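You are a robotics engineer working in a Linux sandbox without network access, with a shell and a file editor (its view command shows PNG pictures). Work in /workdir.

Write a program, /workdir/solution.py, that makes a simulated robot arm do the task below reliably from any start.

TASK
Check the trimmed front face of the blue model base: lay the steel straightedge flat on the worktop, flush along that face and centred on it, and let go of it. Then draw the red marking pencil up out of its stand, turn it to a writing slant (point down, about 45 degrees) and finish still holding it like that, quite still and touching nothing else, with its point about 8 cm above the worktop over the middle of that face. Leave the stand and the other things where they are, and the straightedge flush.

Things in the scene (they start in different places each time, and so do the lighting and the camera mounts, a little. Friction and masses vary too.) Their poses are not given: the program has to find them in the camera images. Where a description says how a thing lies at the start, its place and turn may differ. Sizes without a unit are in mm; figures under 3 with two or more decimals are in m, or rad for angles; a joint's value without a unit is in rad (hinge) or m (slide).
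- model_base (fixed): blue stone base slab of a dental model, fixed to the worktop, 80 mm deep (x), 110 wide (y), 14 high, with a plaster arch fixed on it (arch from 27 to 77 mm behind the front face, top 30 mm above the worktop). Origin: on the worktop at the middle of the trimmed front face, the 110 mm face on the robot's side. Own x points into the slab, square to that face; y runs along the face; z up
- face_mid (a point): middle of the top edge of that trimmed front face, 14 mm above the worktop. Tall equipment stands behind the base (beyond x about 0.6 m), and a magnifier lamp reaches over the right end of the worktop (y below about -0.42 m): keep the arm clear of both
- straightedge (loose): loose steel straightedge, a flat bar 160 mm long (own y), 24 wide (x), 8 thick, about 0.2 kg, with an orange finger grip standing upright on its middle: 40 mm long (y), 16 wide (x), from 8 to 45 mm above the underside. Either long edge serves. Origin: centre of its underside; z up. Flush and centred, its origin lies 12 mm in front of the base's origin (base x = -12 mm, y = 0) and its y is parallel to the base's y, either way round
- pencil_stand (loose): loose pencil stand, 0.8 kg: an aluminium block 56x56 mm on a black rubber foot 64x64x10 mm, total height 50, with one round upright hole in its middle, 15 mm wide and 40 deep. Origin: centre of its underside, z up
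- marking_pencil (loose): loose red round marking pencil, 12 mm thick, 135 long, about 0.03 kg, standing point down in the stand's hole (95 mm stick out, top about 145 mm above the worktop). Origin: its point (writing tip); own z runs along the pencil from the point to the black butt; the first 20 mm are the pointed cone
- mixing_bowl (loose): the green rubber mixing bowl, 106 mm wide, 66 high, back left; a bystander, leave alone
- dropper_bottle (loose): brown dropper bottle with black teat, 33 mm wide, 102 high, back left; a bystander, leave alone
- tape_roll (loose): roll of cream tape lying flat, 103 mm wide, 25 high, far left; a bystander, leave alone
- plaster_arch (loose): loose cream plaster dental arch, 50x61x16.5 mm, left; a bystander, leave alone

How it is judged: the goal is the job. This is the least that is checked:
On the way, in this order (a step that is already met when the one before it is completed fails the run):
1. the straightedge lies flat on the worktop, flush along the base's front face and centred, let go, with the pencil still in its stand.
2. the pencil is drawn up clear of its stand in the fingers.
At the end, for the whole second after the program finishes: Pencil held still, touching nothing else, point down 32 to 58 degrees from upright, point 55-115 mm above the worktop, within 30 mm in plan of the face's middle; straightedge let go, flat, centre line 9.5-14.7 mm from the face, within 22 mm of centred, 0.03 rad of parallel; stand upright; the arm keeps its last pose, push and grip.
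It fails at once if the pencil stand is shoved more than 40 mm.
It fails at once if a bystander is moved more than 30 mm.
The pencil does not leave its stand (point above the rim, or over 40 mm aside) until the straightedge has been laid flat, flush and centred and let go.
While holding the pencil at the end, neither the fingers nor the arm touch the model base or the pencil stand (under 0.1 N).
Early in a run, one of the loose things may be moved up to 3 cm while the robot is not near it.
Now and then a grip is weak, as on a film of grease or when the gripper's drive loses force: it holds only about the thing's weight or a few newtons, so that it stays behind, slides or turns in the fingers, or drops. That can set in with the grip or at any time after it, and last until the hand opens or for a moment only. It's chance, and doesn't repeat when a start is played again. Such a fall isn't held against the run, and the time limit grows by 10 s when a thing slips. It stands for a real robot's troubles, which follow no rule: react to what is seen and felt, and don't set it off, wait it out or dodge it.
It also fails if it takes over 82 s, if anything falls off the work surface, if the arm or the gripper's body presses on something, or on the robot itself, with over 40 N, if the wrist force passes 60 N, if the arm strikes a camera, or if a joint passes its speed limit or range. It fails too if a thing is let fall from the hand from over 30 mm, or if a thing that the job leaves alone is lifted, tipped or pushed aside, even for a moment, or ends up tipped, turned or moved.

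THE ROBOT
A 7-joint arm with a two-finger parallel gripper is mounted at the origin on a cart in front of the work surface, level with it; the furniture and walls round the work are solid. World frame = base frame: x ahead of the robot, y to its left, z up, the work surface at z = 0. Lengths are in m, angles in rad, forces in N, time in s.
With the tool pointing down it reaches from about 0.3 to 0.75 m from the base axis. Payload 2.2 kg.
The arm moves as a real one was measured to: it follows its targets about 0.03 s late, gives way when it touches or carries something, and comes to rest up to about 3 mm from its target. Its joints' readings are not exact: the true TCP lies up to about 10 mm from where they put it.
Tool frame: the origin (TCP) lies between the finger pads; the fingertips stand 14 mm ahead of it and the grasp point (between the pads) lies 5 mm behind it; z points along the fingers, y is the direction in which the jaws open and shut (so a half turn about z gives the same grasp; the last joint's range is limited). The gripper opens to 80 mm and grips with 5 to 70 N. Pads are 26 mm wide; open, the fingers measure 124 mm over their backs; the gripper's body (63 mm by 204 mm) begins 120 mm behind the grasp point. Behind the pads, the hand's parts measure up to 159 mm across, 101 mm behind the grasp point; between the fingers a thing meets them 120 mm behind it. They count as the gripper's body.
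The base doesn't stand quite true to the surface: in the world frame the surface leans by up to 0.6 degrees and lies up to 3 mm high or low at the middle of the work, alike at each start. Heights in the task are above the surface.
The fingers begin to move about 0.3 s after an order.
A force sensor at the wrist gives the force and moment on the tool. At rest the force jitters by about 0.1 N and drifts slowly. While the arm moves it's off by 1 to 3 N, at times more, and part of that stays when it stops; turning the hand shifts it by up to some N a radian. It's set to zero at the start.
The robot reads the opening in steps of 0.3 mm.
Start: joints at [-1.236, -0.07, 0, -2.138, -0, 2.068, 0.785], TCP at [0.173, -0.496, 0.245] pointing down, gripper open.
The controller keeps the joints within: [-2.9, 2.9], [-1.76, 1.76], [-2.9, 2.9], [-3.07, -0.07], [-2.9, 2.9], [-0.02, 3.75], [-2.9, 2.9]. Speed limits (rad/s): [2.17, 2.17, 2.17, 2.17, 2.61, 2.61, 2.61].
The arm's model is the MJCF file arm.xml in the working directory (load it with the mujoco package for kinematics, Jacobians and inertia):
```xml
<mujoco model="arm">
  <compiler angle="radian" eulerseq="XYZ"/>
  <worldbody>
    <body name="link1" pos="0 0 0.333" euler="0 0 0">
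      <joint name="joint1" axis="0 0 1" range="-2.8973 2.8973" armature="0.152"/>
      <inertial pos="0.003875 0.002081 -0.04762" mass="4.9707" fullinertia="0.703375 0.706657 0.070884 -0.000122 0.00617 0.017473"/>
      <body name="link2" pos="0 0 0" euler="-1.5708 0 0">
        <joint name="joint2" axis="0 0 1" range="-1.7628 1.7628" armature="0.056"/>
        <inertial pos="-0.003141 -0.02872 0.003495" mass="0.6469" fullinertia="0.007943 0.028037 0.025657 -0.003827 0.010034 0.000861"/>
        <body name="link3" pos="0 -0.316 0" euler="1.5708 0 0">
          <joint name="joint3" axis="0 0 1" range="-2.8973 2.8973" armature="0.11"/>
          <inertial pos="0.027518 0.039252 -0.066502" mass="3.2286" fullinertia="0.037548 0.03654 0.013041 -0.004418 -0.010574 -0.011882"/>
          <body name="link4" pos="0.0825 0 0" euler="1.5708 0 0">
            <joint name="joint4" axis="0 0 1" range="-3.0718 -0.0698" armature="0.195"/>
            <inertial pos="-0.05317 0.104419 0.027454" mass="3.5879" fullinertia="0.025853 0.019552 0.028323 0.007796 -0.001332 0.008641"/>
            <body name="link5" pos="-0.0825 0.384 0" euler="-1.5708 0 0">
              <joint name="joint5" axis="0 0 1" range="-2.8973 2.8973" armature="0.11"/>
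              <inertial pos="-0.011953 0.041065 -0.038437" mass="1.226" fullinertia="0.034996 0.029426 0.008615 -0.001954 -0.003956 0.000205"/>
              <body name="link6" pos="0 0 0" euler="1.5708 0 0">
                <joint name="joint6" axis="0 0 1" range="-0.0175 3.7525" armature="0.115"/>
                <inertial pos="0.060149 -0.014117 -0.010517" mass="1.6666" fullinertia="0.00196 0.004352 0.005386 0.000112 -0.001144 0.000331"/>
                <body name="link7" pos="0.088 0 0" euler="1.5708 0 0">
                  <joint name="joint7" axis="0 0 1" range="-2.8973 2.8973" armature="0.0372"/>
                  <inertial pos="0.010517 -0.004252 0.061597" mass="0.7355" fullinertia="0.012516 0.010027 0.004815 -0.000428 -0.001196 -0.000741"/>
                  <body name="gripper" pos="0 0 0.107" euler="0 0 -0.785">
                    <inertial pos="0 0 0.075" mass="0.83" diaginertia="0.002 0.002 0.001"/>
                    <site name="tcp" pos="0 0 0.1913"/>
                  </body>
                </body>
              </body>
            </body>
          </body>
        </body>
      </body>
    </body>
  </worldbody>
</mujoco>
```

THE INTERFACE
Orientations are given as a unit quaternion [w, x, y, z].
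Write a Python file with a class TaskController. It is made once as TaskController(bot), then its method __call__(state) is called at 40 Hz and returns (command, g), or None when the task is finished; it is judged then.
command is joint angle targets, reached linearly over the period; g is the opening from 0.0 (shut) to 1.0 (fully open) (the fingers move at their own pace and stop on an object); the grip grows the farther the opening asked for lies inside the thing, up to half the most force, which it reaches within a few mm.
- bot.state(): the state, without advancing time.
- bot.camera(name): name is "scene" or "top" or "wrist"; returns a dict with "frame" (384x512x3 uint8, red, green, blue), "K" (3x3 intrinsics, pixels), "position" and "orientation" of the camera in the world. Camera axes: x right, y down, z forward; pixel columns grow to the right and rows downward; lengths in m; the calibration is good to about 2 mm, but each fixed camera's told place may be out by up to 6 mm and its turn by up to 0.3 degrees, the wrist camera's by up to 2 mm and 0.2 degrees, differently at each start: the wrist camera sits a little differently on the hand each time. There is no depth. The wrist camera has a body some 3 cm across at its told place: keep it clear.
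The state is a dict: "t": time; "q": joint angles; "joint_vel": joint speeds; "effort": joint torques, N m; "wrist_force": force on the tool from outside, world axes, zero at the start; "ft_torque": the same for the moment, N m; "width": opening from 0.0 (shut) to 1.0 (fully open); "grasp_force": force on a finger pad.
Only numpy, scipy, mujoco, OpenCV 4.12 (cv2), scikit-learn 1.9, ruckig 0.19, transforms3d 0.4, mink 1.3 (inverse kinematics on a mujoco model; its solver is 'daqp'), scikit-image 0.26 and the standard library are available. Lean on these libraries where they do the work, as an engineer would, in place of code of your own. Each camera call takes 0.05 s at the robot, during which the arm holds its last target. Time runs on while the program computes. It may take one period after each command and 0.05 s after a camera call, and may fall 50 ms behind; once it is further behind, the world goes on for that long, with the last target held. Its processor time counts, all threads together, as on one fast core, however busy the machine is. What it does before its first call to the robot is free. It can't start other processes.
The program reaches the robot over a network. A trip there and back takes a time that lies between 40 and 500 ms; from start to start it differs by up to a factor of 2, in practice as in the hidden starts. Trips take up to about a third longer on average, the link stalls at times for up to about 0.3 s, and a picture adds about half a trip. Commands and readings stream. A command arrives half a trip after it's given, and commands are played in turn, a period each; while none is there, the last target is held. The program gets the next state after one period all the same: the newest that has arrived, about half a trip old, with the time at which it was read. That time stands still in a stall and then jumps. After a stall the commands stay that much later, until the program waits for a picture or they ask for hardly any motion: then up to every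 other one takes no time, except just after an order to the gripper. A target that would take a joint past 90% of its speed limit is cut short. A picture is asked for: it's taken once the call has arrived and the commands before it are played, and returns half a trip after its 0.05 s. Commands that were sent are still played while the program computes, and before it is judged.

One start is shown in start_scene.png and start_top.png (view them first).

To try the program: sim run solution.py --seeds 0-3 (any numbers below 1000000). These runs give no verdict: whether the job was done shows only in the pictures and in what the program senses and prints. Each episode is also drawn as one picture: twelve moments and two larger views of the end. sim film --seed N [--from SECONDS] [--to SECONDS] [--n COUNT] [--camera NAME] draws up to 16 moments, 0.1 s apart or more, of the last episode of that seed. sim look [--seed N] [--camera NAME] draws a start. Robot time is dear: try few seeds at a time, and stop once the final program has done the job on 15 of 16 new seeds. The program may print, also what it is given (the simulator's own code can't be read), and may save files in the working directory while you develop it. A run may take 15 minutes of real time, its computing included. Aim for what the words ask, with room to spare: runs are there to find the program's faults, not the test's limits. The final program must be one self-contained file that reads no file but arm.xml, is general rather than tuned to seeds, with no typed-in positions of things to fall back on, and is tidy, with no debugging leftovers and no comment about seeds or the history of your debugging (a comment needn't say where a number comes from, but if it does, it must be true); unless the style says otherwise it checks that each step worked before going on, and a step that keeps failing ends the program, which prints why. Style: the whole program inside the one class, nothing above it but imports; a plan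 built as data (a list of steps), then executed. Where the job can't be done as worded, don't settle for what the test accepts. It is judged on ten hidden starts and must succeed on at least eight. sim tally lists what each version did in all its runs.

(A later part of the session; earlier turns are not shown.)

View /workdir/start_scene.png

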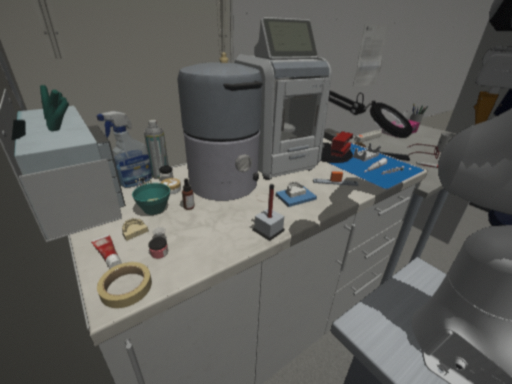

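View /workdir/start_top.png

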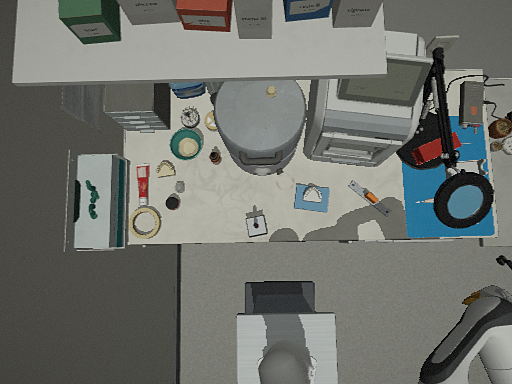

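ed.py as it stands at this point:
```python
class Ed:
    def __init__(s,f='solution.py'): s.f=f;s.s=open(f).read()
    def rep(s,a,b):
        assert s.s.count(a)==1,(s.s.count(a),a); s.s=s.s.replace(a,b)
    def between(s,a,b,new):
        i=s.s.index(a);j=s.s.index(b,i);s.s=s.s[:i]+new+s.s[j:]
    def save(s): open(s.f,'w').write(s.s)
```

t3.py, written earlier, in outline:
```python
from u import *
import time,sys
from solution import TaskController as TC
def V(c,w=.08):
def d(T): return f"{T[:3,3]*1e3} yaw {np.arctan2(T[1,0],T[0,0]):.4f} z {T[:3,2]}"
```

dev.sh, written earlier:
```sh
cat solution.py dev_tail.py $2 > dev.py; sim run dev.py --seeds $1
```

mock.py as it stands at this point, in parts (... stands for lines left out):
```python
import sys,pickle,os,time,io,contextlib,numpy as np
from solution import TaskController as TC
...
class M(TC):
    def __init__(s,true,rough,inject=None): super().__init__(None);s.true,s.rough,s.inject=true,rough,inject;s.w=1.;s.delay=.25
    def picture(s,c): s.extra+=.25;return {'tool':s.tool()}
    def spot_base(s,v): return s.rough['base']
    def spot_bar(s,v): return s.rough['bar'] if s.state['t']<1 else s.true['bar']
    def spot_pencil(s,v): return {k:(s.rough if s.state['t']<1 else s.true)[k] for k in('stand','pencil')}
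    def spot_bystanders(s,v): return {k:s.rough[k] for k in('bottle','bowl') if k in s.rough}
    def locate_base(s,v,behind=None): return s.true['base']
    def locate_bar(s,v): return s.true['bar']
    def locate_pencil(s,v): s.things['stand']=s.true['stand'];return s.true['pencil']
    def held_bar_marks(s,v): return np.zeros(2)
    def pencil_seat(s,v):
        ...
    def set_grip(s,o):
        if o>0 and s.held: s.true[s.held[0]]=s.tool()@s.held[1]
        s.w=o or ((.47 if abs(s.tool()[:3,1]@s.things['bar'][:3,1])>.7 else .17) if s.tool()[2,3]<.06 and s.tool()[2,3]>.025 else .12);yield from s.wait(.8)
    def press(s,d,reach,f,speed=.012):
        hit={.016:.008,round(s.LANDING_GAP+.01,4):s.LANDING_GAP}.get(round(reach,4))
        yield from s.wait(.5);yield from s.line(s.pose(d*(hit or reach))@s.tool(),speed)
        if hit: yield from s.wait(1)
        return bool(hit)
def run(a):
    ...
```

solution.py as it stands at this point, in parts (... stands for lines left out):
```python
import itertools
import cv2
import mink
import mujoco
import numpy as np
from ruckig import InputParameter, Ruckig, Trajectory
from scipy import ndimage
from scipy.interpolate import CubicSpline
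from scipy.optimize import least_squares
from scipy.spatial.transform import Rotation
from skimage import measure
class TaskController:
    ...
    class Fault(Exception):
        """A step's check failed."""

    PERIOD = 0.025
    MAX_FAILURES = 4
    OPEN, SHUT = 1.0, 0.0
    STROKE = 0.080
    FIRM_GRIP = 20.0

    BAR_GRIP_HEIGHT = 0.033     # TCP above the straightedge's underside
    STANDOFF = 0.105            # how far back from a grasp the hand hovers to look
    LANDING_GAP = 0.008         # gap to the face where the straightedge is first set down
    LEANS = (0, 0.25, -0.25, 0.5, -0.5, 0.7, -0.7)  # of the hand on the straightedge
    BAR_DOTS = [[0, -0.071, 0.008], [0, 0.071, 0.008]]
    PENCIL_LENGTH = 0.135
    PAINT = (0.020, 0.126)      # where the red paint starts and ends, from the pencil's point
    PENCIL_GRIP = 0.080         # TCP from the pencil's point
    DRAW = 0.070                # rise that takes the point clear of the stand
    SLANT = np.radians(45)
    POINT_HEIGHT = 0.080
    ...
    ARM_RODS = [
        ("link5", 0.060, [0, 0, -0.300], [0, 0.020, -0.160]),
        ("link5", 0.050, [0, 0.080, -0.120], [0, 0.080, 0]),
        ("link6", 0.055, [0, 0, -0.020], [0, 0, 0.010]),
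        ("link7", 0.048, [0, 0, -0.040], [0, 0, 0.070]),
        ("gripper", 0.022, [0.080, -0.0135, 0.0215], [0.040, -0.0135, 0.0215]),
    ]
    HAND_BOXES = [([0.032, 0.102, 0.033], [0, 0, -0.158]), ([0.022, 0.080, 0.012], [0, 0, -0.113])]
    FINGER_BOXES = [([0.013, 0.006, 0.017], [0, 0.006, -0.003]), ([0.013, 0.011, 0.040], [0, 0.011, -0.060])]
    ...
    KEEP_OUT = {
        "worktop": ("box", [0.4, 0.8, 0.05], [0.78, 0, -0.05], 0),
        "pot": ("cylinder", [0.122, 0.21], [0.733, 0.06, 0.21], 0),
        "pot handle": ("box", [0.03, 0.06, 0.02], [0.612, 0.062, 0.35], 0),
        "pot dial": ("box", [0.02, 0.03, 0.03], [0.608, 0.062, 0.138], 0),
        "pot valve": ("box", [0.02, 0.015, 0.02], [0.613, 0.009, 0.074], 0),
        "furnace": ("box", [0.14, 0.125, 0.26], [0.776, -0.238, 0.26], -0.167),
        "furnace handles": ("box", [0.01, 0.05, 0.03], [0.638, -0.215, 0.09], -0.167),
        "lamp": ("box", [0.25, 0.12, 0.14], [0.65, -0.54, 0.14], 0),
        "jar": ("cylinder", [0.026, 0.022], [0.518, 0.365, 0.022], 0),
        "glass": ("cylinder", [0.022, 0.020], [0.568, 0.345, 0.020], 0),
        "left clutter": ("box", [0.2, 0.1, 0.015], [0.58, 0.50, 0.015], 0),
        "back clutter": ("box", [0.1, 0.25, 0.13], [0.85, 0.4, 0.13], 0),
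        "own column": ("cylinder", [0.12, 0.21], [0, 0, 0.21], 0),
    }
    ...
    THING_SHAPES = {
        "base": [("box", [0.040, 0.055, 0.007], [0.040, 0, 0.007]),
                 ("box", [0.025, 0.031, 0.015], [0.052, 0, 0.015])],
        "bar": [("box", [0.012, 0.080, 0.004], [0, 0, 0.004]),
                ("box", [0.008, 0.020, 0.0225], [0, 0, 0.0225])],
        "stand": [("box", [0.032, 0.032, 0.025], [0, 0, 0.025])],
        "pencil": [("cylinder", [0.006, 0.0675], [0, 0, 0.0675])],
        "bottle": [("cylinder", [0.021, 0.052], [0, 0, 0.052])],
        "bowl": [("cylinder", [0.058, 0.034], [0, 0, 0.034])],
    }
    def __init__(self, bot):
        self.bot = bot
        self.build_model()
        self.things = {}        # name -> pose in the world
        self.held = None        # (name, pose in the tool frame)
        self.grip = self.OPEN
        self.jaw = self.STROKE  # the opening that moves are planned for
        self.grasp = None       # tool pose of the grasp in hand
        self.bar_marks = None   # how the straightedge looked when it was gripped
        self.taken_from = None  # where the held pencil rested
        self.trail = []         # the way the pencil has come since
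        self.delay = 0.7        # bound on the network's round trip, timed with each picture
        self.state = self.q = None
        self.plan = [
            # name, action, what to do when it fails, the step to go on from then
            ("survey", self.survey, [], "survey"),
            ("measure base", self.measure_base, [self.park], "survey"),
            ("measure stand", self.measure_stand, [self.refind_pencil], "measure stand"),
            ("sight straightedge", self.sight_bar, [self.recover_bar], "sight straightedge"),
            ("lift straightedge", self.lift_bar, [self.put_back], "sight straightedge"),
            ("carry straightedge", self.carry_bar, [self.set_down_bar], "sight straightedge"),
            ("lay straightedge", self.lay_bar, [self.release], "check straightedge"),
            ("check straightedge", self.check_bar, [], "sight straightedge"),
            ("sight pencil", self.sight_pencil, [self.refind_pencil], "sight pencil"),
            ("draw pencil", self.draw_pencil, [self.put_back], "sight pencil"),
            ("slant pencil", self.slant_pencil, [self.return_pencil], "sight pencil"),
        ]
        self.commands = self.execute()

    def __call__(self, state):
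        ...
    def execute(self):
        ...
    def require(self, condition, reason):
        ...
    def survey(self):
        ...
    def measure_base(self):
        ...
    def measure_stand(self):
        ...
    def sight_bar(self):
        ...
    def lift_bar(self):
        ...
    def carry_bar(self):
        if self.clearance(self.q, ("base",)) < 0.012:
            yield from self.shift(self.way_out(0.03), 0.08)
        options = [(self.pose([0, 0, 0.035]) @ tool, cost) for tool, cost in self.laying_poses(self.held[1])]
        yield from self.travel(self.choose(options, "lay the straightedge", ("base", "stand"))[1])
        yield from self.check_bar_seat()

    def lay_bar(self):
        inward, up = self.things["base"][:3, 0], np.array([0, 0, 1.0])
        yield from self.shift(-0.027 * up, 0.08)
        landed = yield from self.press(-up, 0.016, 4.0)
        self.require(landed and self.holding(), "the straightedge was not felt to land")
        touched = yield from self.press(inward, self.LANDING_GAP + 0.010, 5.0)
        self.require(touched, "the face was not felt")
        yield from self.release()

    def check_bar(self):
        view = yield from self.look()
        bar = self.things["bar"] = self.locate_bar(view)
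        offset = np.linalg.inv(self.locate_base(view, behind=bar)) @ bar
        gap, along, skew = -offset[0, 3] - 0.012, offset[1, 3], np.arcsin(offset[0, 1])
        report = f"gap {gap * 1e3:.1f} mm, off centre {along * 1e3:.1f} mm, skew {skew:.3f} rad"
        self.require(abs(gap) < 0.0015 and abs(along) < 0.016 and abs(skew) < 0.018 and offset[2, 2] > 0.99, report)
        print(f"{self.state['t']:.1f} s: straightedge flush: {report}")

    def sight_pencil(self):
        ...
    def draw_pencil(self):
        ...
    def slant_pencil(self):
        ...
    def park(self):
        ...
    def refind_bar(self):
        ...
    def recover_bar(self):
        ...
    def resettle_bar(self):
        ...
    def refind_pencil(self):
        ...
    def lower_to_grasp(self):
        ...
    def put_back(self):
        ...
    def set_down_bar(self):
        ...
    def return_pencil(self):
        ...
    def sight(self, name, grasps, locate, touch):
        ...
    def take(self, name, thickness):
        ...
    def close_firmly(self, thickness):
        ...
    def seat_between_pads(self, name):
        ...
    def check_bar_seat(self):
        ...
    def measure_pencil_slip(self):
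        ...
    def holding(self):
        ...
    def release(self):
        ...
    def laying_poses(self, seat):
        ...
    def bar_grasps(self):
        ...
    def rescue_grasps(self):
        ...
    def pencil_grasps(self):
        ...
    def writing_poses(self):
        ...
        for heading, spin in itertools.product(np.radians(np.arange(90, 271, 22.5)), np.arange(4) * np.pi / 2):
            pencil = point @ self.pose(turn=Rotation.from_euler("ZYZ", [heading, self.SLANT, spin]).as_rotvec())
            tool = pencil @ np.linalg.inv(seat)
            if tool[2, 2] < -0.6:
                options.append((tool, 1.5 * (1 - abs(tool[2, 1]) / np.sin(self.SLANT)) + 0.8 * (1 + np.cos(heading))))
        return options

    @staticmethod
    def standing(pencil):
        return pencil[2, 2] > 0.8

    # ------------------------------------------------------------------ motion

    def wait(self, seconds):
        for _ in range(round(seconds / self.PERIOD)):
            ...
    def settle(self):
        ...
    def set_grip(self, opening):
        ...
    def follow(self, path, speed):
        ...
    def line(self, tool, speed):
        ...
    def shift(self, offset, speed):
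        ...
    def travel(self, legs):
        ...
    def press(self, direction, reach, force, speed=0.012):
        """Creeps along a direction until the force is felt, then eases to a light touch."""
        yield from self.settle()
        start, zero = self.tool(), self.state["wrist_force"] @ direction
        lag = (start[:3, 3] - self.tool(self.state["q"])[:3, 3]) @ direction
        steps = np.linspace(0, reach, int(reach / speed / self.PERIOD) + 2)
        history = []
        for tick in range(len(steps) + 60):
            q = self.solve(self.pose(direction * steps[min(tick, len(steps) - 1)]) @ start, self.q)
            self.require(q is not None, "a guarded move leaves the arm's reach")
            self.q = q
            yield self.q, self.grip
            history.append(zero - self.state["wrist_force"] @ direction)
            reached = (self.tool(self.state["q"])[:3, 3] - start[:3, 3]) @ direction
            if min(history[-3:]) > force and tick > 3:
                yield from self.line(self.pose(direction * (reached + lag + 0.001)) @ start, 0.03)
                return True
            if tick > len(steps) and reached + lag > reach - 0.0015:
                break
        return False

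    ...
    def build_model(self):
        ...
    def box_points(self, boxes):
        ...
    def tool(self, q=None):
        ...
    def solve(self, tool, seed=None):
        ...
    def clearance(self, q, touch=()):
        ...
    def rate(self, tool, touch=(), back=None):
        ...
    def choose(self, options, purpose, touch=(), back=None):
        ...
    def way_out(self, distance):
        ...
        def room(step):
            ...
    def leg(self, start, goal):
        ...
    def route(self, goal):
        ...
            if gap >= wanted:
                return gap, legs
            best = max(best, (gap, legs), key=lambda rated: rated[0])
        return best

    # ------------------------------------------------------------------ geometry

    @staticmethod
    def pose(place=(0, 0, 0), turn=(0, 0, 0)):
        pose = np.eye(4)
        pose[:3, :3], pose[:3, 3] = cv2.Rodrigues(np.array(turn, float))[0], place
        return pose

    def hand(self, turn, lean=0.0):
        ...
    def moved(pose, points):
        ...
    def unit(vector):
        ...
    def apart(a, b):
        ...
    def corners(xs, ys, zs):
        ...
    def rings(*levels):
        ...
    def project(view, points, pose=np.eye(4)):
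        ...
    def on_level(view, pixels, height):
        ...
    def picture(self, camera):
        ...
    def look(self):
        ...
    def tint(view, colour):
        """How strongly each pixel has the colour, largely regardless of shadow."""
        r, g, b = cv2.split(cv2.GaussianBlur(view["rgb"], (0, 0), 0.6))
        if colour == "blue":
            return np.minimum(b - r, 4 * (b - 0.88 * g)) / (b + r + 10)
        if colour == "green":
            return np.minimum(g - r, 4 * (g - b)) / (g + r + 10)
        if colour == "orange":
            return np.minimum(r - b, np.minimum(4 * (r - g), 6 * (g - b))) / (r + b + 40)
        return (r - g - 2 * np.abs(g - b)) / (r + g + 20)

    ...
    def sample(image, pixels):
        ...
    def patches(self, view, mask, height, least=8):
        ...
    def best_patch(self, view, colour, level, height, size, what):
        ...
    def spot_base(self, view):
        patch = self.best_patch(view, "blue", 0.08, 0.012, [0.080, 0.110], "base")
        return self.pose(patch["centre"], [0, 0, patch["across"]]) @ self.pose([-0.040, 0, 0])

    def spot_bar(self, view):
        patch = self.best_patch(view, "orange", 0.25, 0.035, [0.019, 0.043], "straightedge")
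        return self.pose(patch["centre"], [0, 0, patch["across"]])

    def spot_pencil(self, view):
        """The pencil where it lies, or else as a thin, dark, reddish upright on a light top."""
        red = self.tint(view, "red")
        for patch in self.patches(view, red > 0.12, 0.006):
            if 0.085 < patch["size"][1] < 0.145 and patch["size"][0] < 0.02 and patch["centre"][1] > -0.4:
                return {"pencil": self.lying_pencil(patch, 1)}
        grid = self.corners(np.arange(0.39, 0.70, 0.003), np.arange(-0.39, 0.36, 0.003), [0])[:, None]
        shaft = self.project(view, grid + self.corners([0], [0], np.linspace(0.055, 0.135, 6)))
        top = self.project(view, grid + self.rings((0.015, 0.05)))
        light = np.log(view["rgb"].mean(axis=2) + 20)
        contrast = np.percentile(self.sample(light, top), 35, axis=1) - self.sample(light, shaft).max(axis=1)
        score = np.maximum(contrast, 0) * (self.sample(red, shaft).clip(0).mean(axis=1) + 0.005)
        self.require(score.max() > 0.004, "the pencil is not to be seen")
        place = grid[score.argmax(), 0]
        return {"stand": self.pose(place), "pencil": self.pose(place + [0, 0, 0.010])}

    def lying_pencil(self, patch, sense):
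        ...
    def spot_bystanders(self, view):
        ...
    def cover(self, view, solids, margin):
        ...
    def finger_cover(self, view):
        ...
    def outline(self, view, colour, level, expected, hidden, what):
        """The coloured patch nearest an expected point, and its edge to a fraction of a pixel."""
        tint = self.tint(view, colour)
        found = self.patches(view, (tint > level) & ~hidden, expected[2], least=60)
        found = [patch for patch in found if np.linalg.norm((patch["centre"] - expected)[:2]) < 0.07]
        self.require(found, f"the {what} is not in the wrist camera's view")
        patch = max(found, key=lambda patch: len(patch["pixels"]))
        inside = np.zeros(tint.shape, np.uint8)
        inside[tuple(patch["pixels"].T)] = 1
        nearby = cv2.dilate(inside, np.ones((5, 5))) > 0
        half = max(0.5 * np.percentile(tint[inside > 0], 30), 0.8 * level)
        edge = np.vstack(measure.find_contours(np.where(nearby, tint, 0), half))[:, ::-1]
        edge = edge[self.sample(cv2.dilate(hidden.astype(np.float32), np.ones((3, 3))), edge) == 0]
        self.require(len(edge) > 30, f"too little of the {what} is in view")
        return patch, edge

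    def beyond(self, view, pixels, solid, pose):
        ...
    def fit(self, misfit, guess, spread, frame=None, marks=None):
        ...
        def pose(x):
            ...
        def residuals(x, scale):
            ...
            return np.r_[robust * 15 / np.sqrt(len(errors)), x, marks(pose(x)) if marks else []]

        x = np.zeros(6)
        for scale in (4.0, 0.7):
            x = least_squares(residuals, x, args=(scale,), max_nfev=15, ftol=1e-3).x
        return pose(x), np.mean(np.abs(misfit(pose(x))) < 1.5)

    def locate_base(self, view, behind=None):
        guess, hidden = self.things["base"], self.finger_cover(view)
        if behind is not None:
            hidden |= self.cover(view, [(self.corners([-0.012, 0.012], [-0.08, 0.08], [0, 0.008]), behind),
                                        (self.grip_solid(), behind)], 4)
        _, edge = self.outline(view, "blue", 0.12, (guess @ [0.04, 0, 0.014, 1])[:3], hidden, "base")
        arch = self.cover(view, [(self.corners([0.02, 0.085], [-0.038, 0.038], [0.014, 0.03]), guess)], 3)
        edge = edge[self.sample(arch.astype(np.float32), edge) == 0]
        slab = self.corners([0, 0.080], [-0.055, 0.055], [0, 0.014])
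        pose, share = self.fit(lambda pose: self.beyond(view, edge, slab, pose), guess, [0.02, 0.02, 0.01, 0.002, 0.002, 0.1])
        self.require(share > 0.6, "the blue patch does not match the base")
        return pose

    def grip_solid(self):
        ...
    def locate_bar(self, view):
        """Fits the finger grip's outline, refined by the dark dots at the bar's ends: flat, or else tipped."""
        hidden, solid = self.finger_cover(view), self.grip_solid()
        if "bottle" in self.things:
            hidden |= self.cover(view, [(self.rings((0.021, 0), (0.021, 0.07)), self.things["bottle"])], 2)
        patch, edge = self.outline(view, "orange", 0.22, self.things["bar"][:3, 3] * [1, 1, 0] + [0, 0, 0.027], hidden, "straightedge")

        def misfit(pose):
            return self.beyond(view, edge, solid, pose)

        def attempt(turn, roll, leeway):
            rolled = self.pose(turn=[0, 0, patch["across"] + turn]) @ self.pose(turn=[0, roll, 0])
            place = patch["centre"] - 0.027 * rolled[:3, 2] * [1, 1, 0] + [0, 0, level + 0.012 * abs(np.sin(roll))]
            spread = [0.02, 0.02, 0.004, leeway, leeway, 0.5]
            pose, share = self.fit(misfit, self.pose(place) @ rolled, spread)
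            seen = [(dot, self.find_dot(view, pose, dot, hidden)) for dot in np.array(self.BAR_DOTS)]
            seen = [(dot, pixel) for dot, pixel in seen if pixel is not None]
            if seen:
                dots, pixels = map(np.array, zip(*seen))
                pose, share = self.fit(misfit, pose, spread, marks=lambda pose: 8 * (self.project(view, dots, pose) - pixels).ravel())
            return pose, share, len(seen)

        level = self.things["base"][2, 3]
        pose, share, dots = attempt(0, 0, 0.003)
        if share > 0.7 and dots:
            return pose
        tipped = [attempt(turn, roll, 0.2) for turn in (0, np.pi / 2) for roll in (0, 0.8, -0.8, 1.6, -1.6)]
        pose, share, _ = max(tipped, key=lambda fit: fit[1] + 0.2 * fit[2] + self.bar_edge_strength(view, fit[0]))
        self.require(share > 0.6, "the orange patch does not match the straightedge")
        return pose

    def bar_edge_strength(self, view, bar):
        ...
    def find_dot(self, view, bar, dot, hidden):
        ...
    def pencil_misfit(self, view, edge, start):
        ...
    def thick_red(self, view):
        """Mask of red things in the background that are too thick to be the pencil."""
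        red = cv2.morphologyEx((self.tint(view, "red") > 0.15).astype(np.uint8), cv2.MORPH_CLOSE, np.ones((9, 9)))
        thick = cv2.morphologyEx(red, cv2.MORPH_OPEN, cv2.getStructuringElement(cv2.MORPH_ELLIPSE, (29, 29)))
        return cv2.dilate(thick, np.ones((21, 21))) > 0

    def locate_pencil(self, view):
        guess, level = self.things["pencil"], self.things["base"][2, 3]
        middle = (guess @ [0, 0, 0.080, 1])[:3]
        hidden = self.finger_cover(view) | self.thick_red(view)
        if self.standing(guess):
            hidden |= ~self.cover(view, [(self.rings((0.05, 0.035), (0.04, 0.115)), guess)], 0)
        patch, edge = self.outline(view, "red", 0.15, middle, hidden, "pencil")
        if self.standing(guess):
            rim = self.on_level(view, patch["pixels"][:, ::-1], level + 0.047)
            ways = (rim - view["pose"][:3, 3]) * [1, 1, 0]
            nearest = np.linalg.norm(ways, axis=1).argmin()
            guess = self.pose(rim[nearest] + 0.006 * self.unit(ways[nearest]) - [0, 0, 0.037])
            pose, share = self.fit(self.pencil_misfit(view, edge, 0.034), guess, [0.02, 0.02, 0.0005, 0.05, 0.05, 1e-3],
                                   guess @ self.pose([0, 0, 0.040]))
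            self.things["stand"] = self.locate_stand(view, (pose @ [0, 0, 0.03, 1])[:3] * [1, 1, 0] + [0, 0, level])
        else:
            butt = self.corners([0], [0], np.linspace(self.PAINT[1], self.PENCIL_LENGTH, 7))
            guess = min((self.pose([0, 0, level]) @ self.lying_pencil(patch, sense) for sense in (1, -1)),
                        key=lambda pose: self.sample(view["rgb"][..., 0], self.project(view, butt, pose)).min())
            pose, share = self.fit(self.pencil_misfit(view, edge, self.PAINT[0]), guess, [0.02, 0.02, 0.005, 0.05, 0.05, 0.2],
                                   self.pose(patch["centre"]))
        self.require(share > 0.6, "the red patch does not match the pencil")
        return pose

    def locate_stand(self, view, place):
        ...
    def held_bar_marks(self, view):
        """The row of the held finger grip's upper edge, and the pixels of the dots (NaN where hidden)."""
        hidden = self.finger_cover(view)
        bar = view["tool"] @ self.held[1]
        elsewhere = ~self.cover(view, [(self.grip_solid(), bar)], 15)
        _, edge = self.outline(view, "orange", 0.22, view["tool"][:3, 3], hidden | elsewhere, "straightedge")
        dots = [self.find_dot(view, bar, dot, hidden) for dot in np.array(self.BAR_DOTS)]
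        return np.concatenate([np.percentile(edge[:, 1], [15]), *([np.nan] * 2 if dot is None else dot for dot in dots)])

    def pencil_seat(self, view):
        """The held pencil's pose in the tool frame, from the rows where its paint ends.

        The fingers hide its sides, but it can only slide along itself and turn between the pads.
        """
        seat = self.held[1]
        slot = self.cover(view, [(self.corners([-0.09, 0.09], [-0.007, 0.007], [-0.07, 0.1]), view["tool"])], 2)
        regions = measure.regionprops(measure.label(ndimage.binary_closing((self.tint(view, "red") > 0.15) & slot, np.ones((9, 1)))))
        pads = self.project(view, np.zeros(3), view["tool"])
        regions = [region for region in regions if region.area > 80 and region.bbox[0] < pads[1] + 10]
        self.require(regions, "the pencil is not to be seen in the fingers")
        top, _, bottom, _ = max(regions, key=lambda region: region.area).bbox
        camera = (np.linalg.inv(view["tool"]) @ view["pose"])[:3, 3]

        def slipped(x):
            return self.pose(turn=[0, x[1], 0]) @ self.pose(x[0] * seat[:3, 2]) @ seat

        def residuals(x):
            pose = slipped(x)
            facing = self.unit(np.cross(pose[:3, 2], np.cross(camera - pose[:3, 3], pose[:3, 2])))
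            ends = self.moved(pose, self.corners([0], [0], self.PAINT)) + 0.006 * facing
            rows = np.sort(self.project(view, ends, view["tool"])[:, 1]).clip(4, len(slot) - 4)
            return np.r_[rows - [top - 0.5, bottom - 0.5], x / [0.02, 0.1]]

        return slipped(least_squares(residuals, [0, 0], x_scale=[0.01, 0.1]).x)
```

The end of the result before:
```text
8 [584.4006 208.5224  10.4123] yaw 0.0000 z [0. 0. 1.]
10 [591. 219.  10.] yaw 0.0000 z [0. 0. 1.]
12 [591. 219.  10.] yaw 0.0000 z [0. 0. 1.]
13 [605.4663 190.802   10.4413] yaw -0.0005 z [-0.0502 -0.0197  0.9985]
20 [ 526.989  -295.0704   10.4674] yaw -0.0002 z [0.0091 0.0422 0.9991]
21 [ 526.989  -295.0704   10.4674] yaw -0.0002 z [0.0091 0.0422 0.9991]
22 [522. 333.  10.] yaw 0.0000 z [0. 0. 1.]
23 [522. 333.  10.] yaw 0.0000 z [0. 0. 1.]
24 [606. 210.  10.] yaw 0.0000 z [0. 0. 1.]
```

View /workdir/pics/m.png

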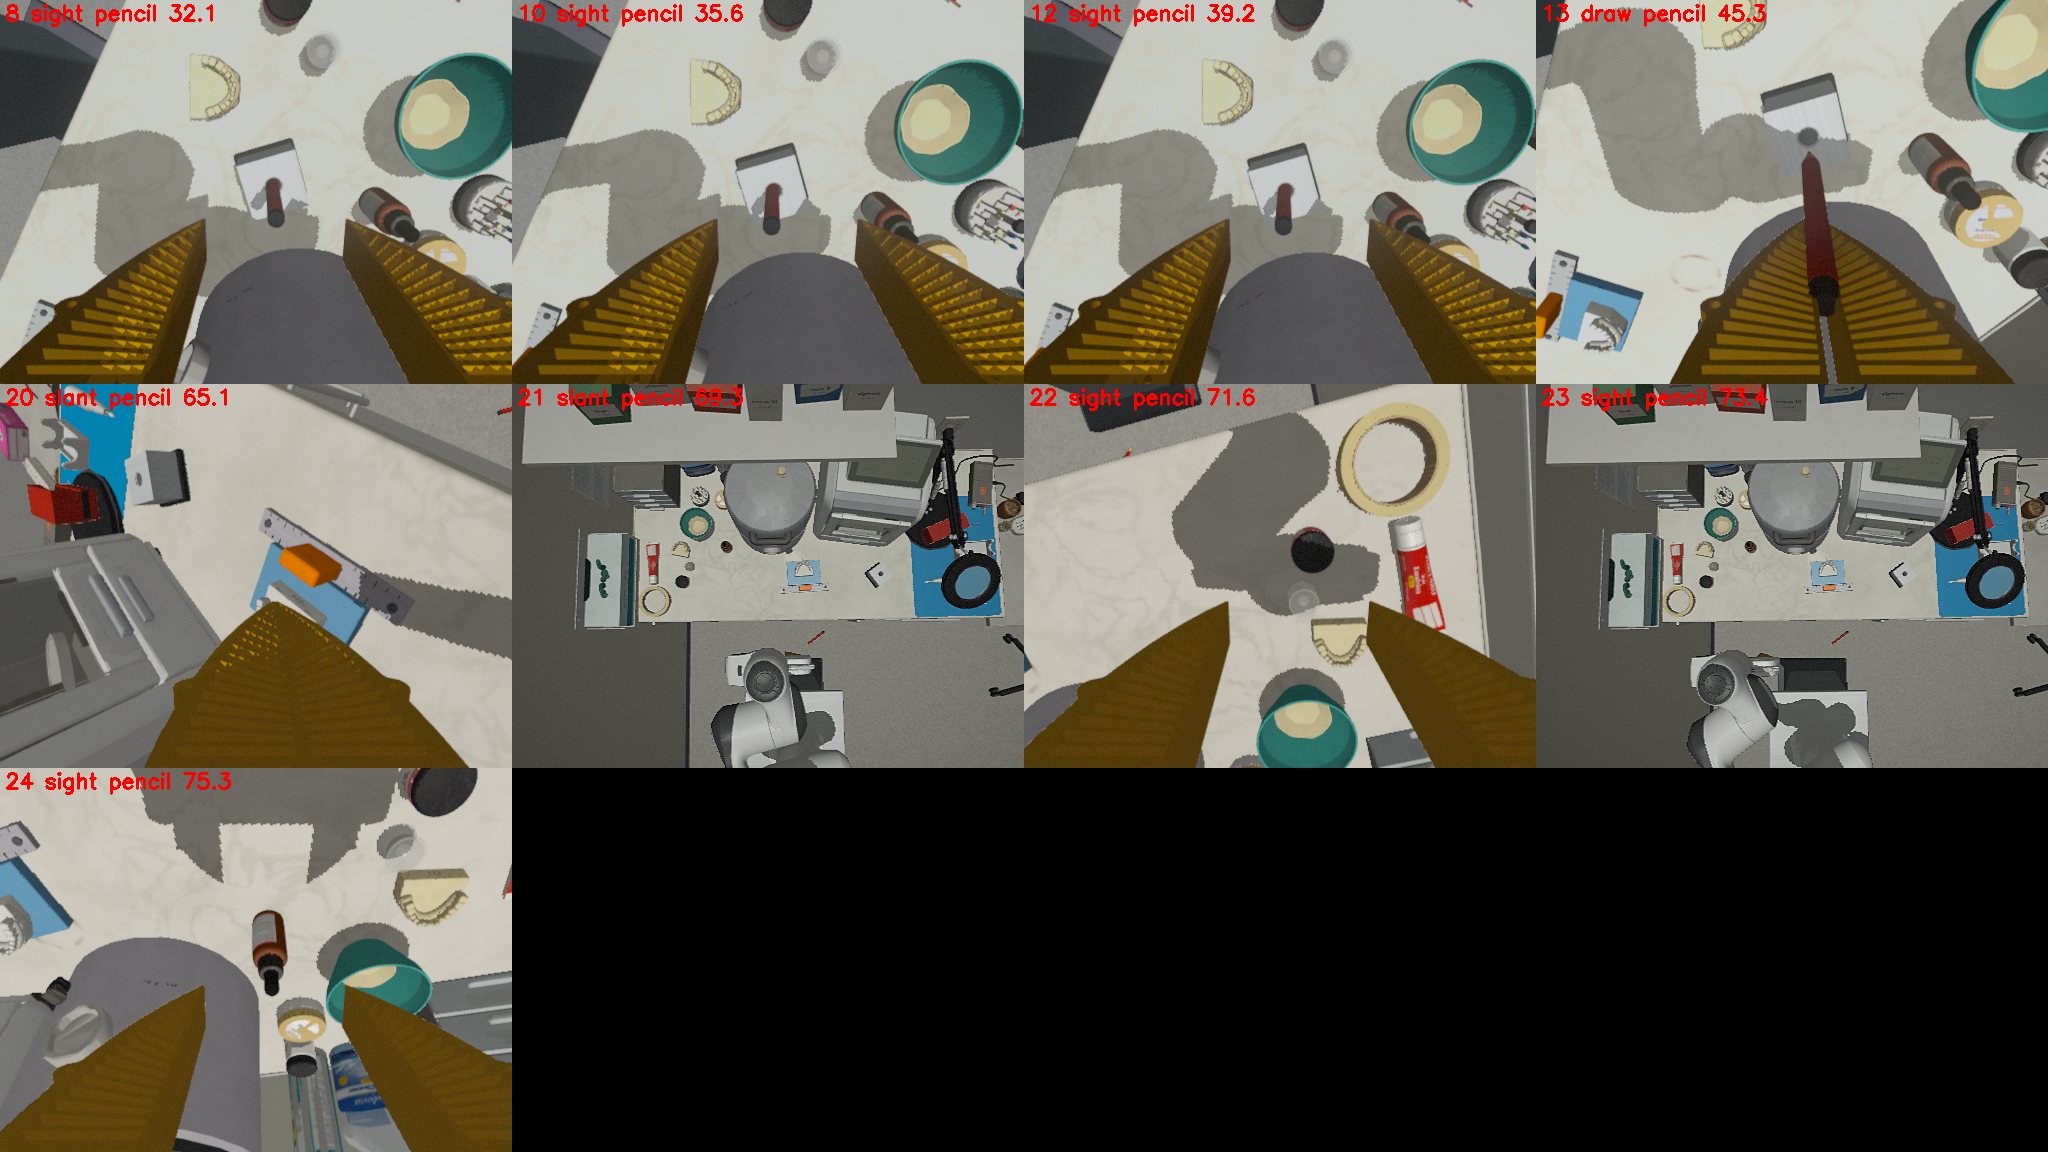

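```bash
cd /workdir; python - <<'E'
from ed import Ed
e=Ed()
e.between('        """How strongly each pixel','    @staticmethod\n    def sample','''        """How strongly each pixel has the colour, scaled to stand both shadow and glare."""
        r, g, b = cv2.split(cv2.GaussianBlur(view["rgb"], (0, 0), 0.6))
        if colour == "blue":
            return np.minimum(b - r, 4 * (b - 0.88 * g)) / ((b + r) / 2 + 100)
        if colour == "green":
            return np.minimum(g - r, 4 * (g - b)) / (g + r + 10)
        if colour == "orange":
            return np.minimum(r - b, np.minimum(4 * (r - g), 6 * (g - b))) / ((r + b) / 2 + 100)
        return (r - g - 2 * np.abs(g - b)) / 120

''')
e.rep('"blue", 0.08,','"blue", 0.11,');e.rep('"orange", 0.25,','"orange", 0.3,');e.s=e.s.replace('"orange", 0.22,','"orange", 0.27,')
e.s=e.s.replace('"red") > 0.15','"red") > 0.08').replace('"red", 0.15','"red", 0.08')
e.rep('red > 0.12','red > 0.15')
e.rep('''        patch = max(found, key=lambda patch: len(patch["pixels"]))''','''        patch = max(found, key=lambda patch: (tint[tuple(patch["pixels"].T)] - level).sum())''')
e.rep('''        yield from self.shift(-0.027 * up, 0.08)
        landed = yield from self.press(-up, 0.016, 4.0)
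''','''        landed = yield from self.press(-up, self.CARRY_HEIGHT + 0.008, 4.0, speed=0.035, creep=0.014)
''')
e.rep('self.pose([0, 0, 0.035]) @ tool','self.pose([0, 0, self.CARRY_HEIGHT]) @ tool')
e.rep('    LANDING_GAP =','    CARRY_HEIGHT = 0.035        # of the straightedge, where nothing calls for more\n    LANDING_GAP =')
e.rep('self.LANDING_GAP + 0.010, 5.0)','self.LANDING_GAP + 0.010, 5.0, speed=self.CREEP)')
e.rep('    FIRM_GRIP = 20.0\n','    FIRM_GRIP = 20.0\n    CREEP = 0.012               # speed when feeling for contact\n')
e.between('    def press','        history = []','''    def press(self, direction, reach, force, speed, creep=0.0):
        """Advances until the force is felt, then eases to a light touch; returns whether it was felt.

        The last stretch of the reach, creep long, is covered slowly. Losing the load ends the move.
        """
        yield from self.settle()
        start, zero = self.tool(), self.state["wrist_force"] @ direction
        lag = (start[:3, 3] - self.tool(self.state["q"])[:3, 3]) @ direction
        steps = np.r_[np.arange(0, reach - creep, speed * self.PERIOD),
                      np.arange(reach - creep, reach, self.CREEP * self.PERIOD), reach]
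''')
e.rep('''            if tick > len(steps) and reached + lag > reach - 0.0015:''','''            if (tick > len(steps) and reached + lag > reach - 0.0015) or (self.held and not self.holding()):''')
e.save()
e=Ed('mock.py')
e.rep('speed=.012):','speed=.012,creep=0):');e.rep('{.016:.008,','{.043:.035,')
e.rep("s.tool()[2,3]>.025","s.tool()[2,3]>.02")
e.save()
E
cat > reg.py <<'E'
import glob;from t3 import *
sh=[]
def fit(*a,**k):
    r=of(*a,**k);sh.append(round(r[1],2));return r
s.fit=fit
for f in sorted(glob.glob('d/r_*.pkl')):
  P,L=pickle.load(open(f,'rb'));out=[]
  for i,(tag,c,v,th,held,t) in enumerate(P):
    if c!='wrist':continue
    v=dict(v,rgb=v['rgb'].astype(np.float32));s.things=dict(th);s.held=held;sh.clear()
    try:
      if tag=='measure base': s.locate_base(v);out.append(f'B{sh[-1]}')
      elif tag=='sight straightedge' and not held: s.locate_bar(v);out.append(f'S{sh[-1]}/{len(sh)}')
      elif tag=='check straightedge':
        b=s.locate_bar(v);o=np.linalg.inv(s.locate_base(v,b))@b;out.append('C[%.1f %.3f %s]'%(-o[0,3]*1e3-12,o[0,1],sh[-1]))
      elif tag in('sight pencil','measure stand'): T=s.locate_pencil(v);out.append(f'P{sh[-1]}{((T@[0,0,.08,1])[:2]*1e3).round()}{T[:2,2].round(2)}')
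      elif held and held[0]=='pencil': out.append(f'H{(s.pencil_seat(v)[[0,2],3]*1e3).round()}')
    except s.Fault as e: out.append(f'<{i} {e}>')
  print(f[4:-4],' '.join(out))
E
python reg.py; python t3.py | tail -3
```

View /workdir/pics/m.png

```text
15487 B1.0 S1.0/2 S1.0/2 C[1.1 -0.001 1.0] P1.0[ 543. -316.][ 0.06 -0.03] H[42. 59.] H[46. 63.] H[46. 63.]
44880 B1.0 S1.0/2 C[-0.2 0.001 1.0] P1.0[ 534. -236.][-0.04 -0.02] P1.0[ 532. -233.][-0.03 -0.03] H[ 1. 76.] H[ 0. 75.]
56418 B0.99 S1.0/2 S1.0/2 S1.0/2 S1.0/2 S1.0/2 S1.0/2
67933 B0.97 S0.76/2 C[0.8 -0.001 1.0] P1.0[ 518. -345.][-0.03 -0.03] H[24. 73.] H[24. 73.]
68287 B0.82 P1.0[452. 139.][0.03 0.03] S1.0/2 S0.98/2 S1.0/2 C[0.2 0.002 1.0] P1.0[452. 139.][0.03 0.03] H[ 1. 74.] H[ 1. 74.]
78249 B1.0 S1.0/2 S1.0/2 S1.0/2 C[8.1 0.026 1.0] S1.0/2 C[1.2 -0.001 1.0] P1.0[ 527. -292.][0.01 0.04] H[ 1. 77.] <20 the pencil is not to be seen in the fingers> <22 the red patch does not match the pencil> P0.66[608. 196.][-0.42 -0.3 ] <26 the pencil is not in the wrist camera's view> <28 the pencil is not in the wrist camera's view>
78589 B1.0 S1.0/2 S1.0/2 C[0.2 0.000 1.0] P0.86[ 547. -362.][-0.03 -0.03] H[42. 65.] H[41. 65.] H[41. 66.] P0.98[ 548. -366.][ 0.01 -0.09] H[39. 68.] H[39. 68.]
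80242 B1.0 S1.0/2 C[-0.2 -0.002 1.0] P1.0[536. 196.][ 0.06 -0.04] H[ 6. 74.] H[ 6. 74.]
8389 B0.86 S1.0/2 S1.0/2 C[1.2 -0.002 1.0] S1.0/2 C[1.0 -0.002 1.0] S1.0/2 C[1.0 -0.001 1.0] S1.0/2 C[1.3 -0.004 1.0]
97950 B0.96 S0.79/2 S0.8/2 C[0.3 0.003 1.0] P1.0[592. 207.][-0.04 -0.01] P1.0[592. 207.][-0.04 -0.01] P1.0[592. 207.][-0.04 -0.01] H[38. 91.] P1.0[599. 206.][ 0.07 -0.03] P0.99[597. 206.][ 0.07 -0.03] H[ 8. 81.] H[ 7. 82.] H[ 7. 82.]
     share 1.00     share 1.00bar after [ 479.5268 -195.9284   -0.8425] yaw 0.9121 z [0.0048 0.0007 1.    ] 0.04s
     share 1.00pencil pen_far [453.0777 128.4115  10.3744] yaw 0.0010 z [ 0.04   -0.0523  0.9978] 0.03s
     share 1.00pencil pen [452.4718 129.2386  10.3877] yaw 0.0012 z [ 0.0407 -0.0601  0.9974] 0.03s
```

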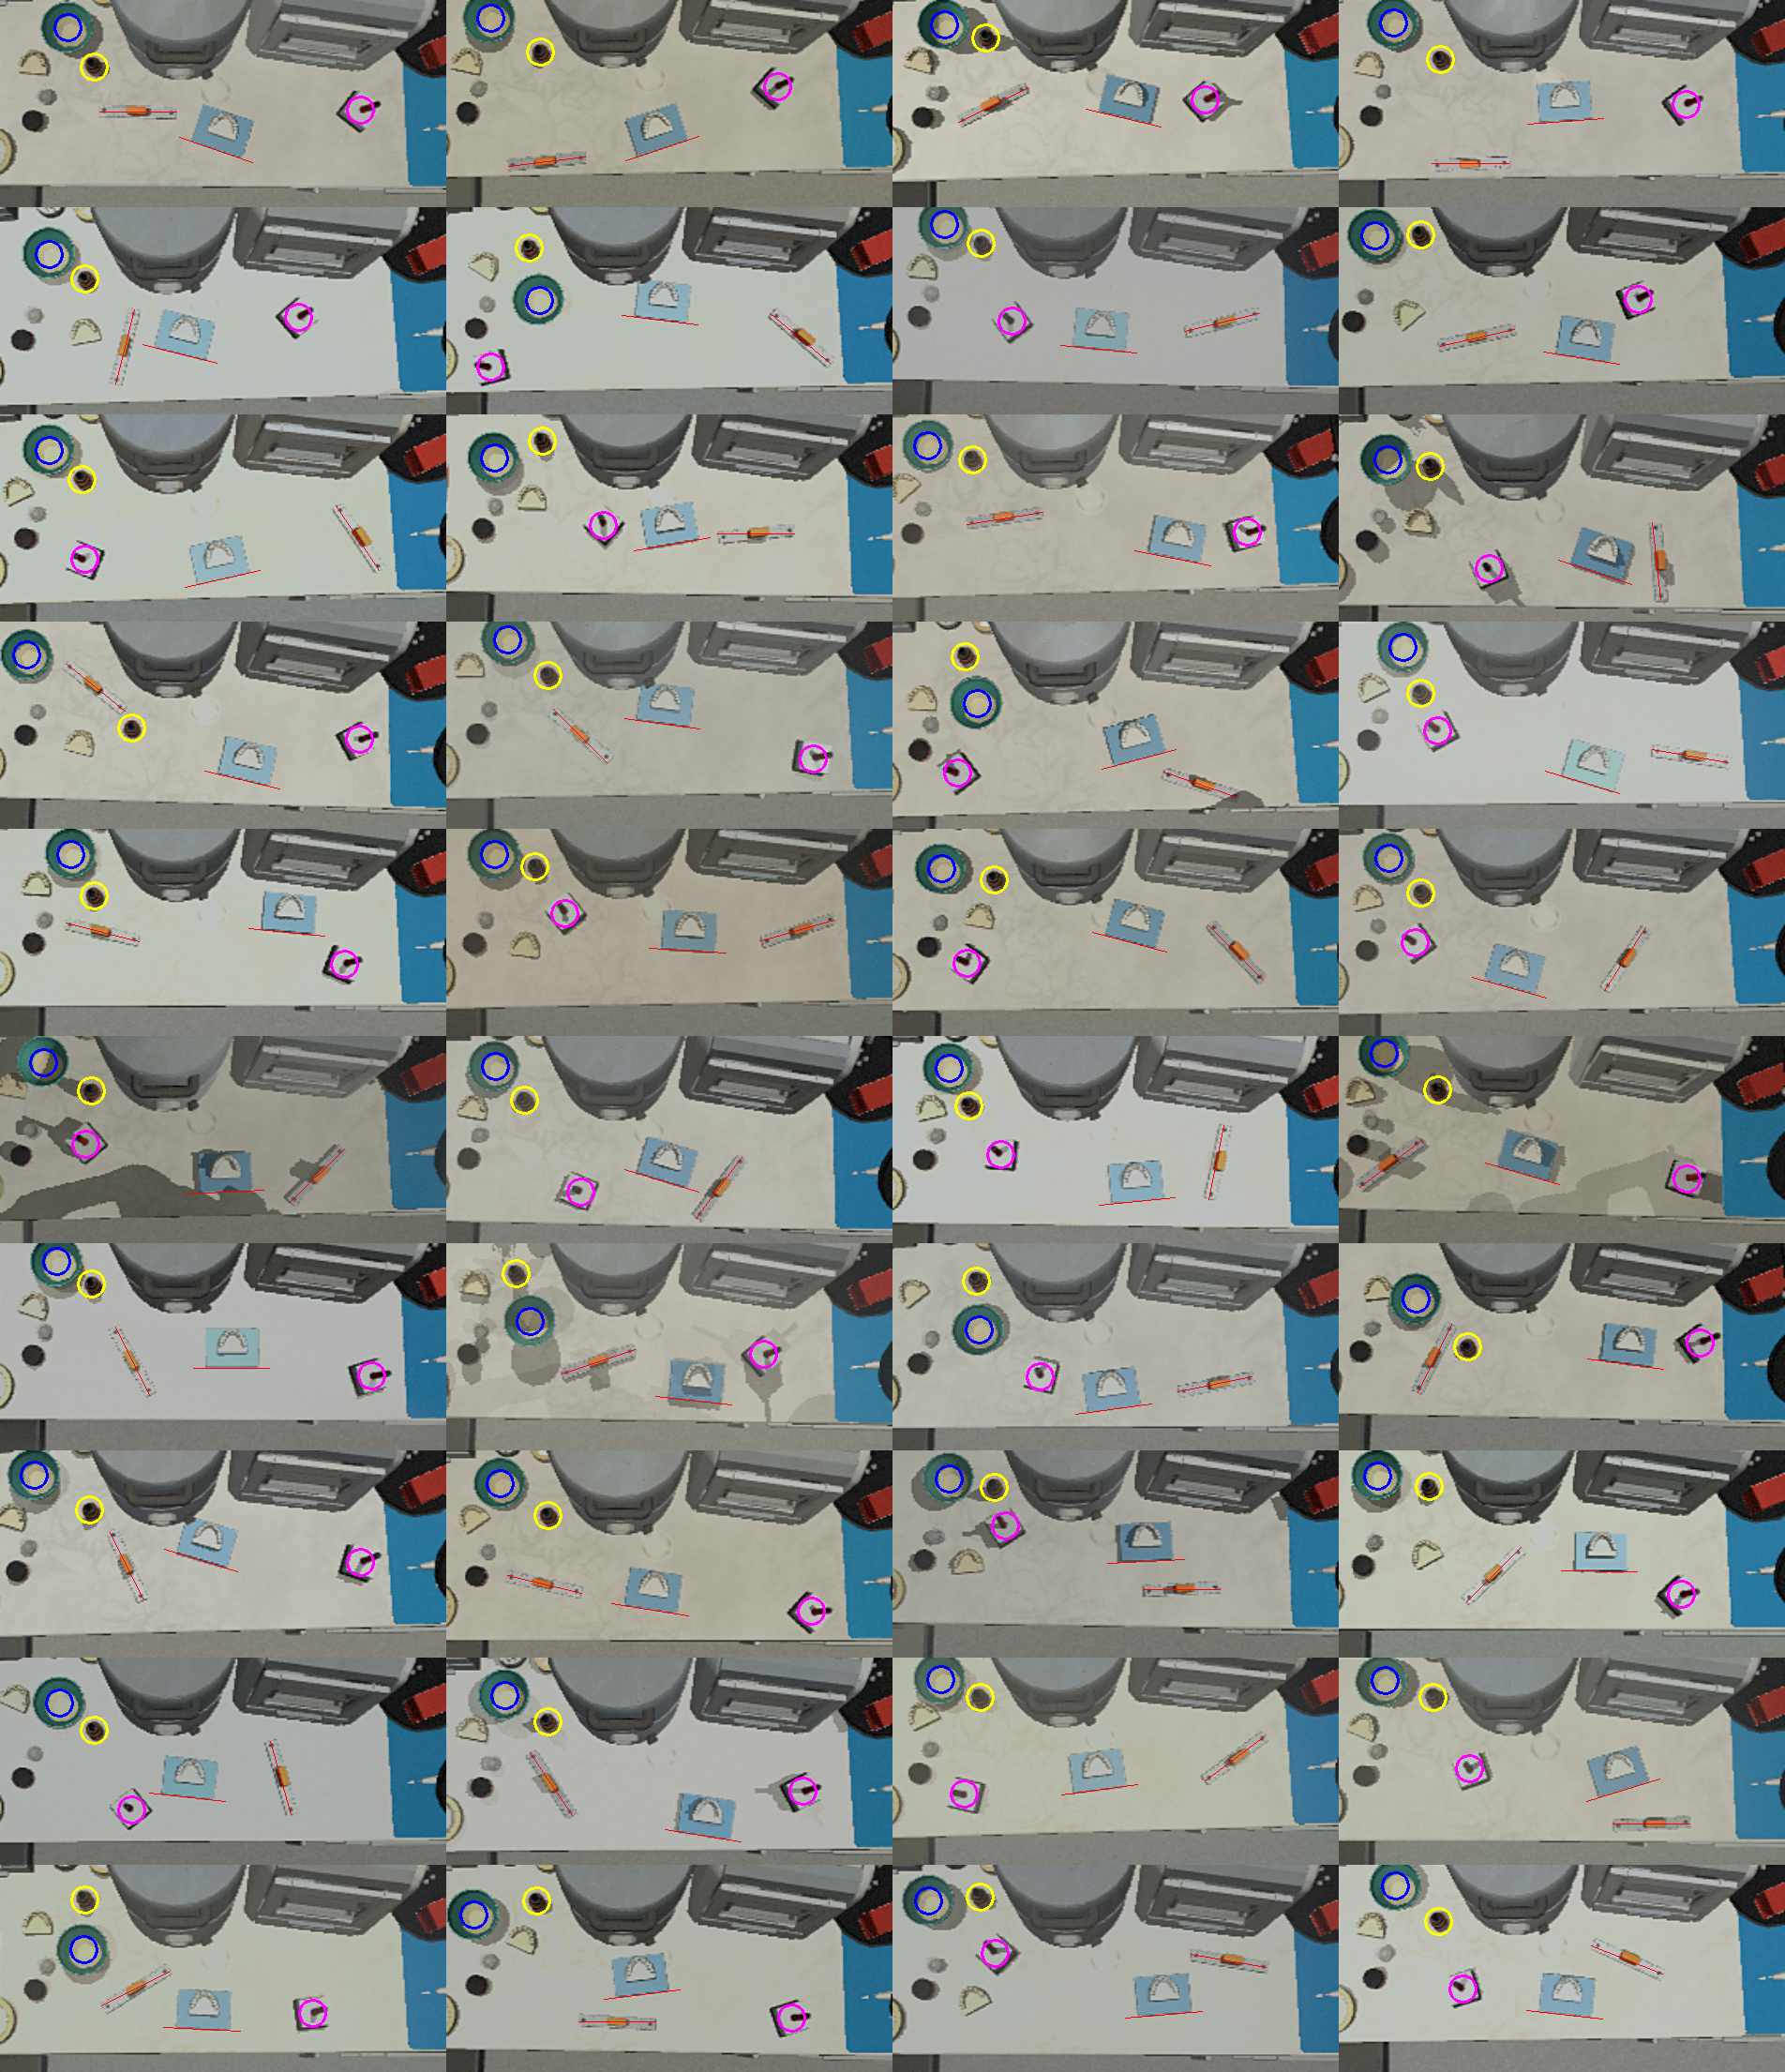

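```bash
cd /workdir; python - <<'E'
from ed import Ed
e=Ed()
e.between('    def locate_base','        _, edge = self.outline(view, "blue"','''    def locate_base(self, view, behind=None):
        """Fits the slab's outline. A straightedge lying before it hides the face, but gives the worktop's level."""
        guess, hidden = self.things["base"].copy(), self.finger_cover(view)
        spread = [0.02, 0.02, 0.01, 0.002, 0.002, 0.1]
        if behind is not None:
            hidden |= self.cover(view, [(self.corners([-0.012, 0.012], [-0.08, 0.08], [0, 0.008]), behind),
                                        (self.grip_solid(), behind)], 4)
            guess[2, 3], spread[2] = behind[2, 3], 0.0002
''')
e.rep('guess, [0.02, 0.02, 0.01, 0.002, 0.002, 0.1])','guess, spread)')
e.rep('''            self.things["stand"] = self.locate_stand''','''            self.require(share > 0.7 and pose[2, 2] > 0.97, "the red patch does not match a standing pencil")
            self.things["stand"] = self.locate_stand''')
e.rep('''        self.require(share > 0.6, "the red patch does not match the pencil")''','''            self.require(share > 0.6, "the red patch does not match a lying pencil")''')
e.rep('''        offset = np.linalg.inv(self.locate_base''','''        self.require(bar[2, 2] > 0.995, "the straightedge is not lying flat")
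        offset = np.linalg.inv(self.locate_base''')
e.rep(' and offset[2, 2] > 0.99, report',', report')
e.save()
E
python reg.py | grep -o 'C\[[^]]*\]' | xargs
cat > inj_lie.py <<'E'
_B2=TaskController
class TaskController(_B2):
    done=False
    def __init__(s,bot):
        super().__init__(bot);s.plan=[p for p in s.plan if 'straight' not in p[0]]
    def slant_pencil(s):
        if not s.done:
            s.done=True
            T=s.tool();p=s.pose([.50,-.17,.012],[0,0,np.pi])@s.pose(turn=[0,1.1,0])
            opts=[(p@s.pose(turn=[0,0,a])@np.linalg.inv(s.held[1]),0) for a in np.arange(8)*np.pi/4]
            opts+=[(s.pose([.47,-.15,.008],[0,0,-h])@s.pose(turn=[0,.8,0])@s.pose(turn=[0,0,a])@np.linalg.inv(s.held[1]),1) for a in (0,np.pi) for h in (np.pi,2.6)]
            yield from s.travel(s.choose(opts,'x',('base',))[1]);yield from s.wait(.4)
            yield from s.set_grip(.8);yield from s.wait(1);yield from s.set_grip(0.)
            raise s.Fault('injected drop')
        yield from super().slant_pencil()
E
cat > inj_tip.py <<'E'
_B2=TaskController
class TaskController(_B2):
    n=0
    def __init__(s,bot):
        super().__init__(bot);s.plan=[p for p in s.plan if 'pencil' not in p[0]]
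    def carry_bar(s):
        s.n+=1
        if s.n==1:
            yield from s.shift([.03,0,.01],.1)
            T=s.tool();b=(T@s.held[1])[:3,1];b*=np.sign(b[1]);yield from s.line(s.pose(T[:3,3])@s.pose(turn=-0.0*b)@s.pose(-T[:3,3])@T,.1)
            T=s.tool();R=s.pose(T[:3,3]-[0,0,.02])@s.pose(turn=[0,0,1.0])@s.pose(turn=1.1*b)@s.pose(-T[:3,3])@T
            yield from s.line(R,.1);yield from s.wait(.3)
            yield from s.set_grip(1.);s.held=None;yield from s.wait(.5);yield from s.line(s.tool()@s.pose([0,0,-.08]),.1);yield from s.line(s.pose([0,0,.1])@T,.2);s.jaw=.08
            raise s.Fault('injected drop')
        yield from super().carry_bar()
E
sh dev.sh 3 inj_lie.py
```

```text
C[1.2 -0.001 1.0] C[0.1 0.001 1.0] C[0.8 -0.001 1.0] C[0.8 0.002 1.0] C[8.1 0.026 1.0] C[1.2 -0.001 1.0] C[0.7 0.000 1.0] C[0.3 -0.002 1.0] C[1.3 -0.002 1.0] C[1.0 -0.002 1.0] C[1.0 -0.001 1.0] C[1.3 -0.004 1.0] C[0.2 0.003 1.0]
seed 3: ran (21.12 s, 0.79 s of it while the program computed)
  peaks (forces smoothed over 0.04 s; joint_speed as a share of its limit): {'wrist_N': 2.83, 'joint_speed': 0.6}
  printed:
      slip pencil 3.1 [-1.  0. 79.] [-0. -0. 76.] w 9.2 F 35.0
    18.5 s: 'slant pencil' failed: injected drop
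    Giving up at 'slant pencil': a straight move leaves the arm's reach
    id 78249 susur@0.0 mebas@0.2 mesta@2.6 sipen@2.6 drpen@5.1 slpen@10.5
seed 3 drawn, picture: /workdir/pics/film_23_3.png
1 run
```

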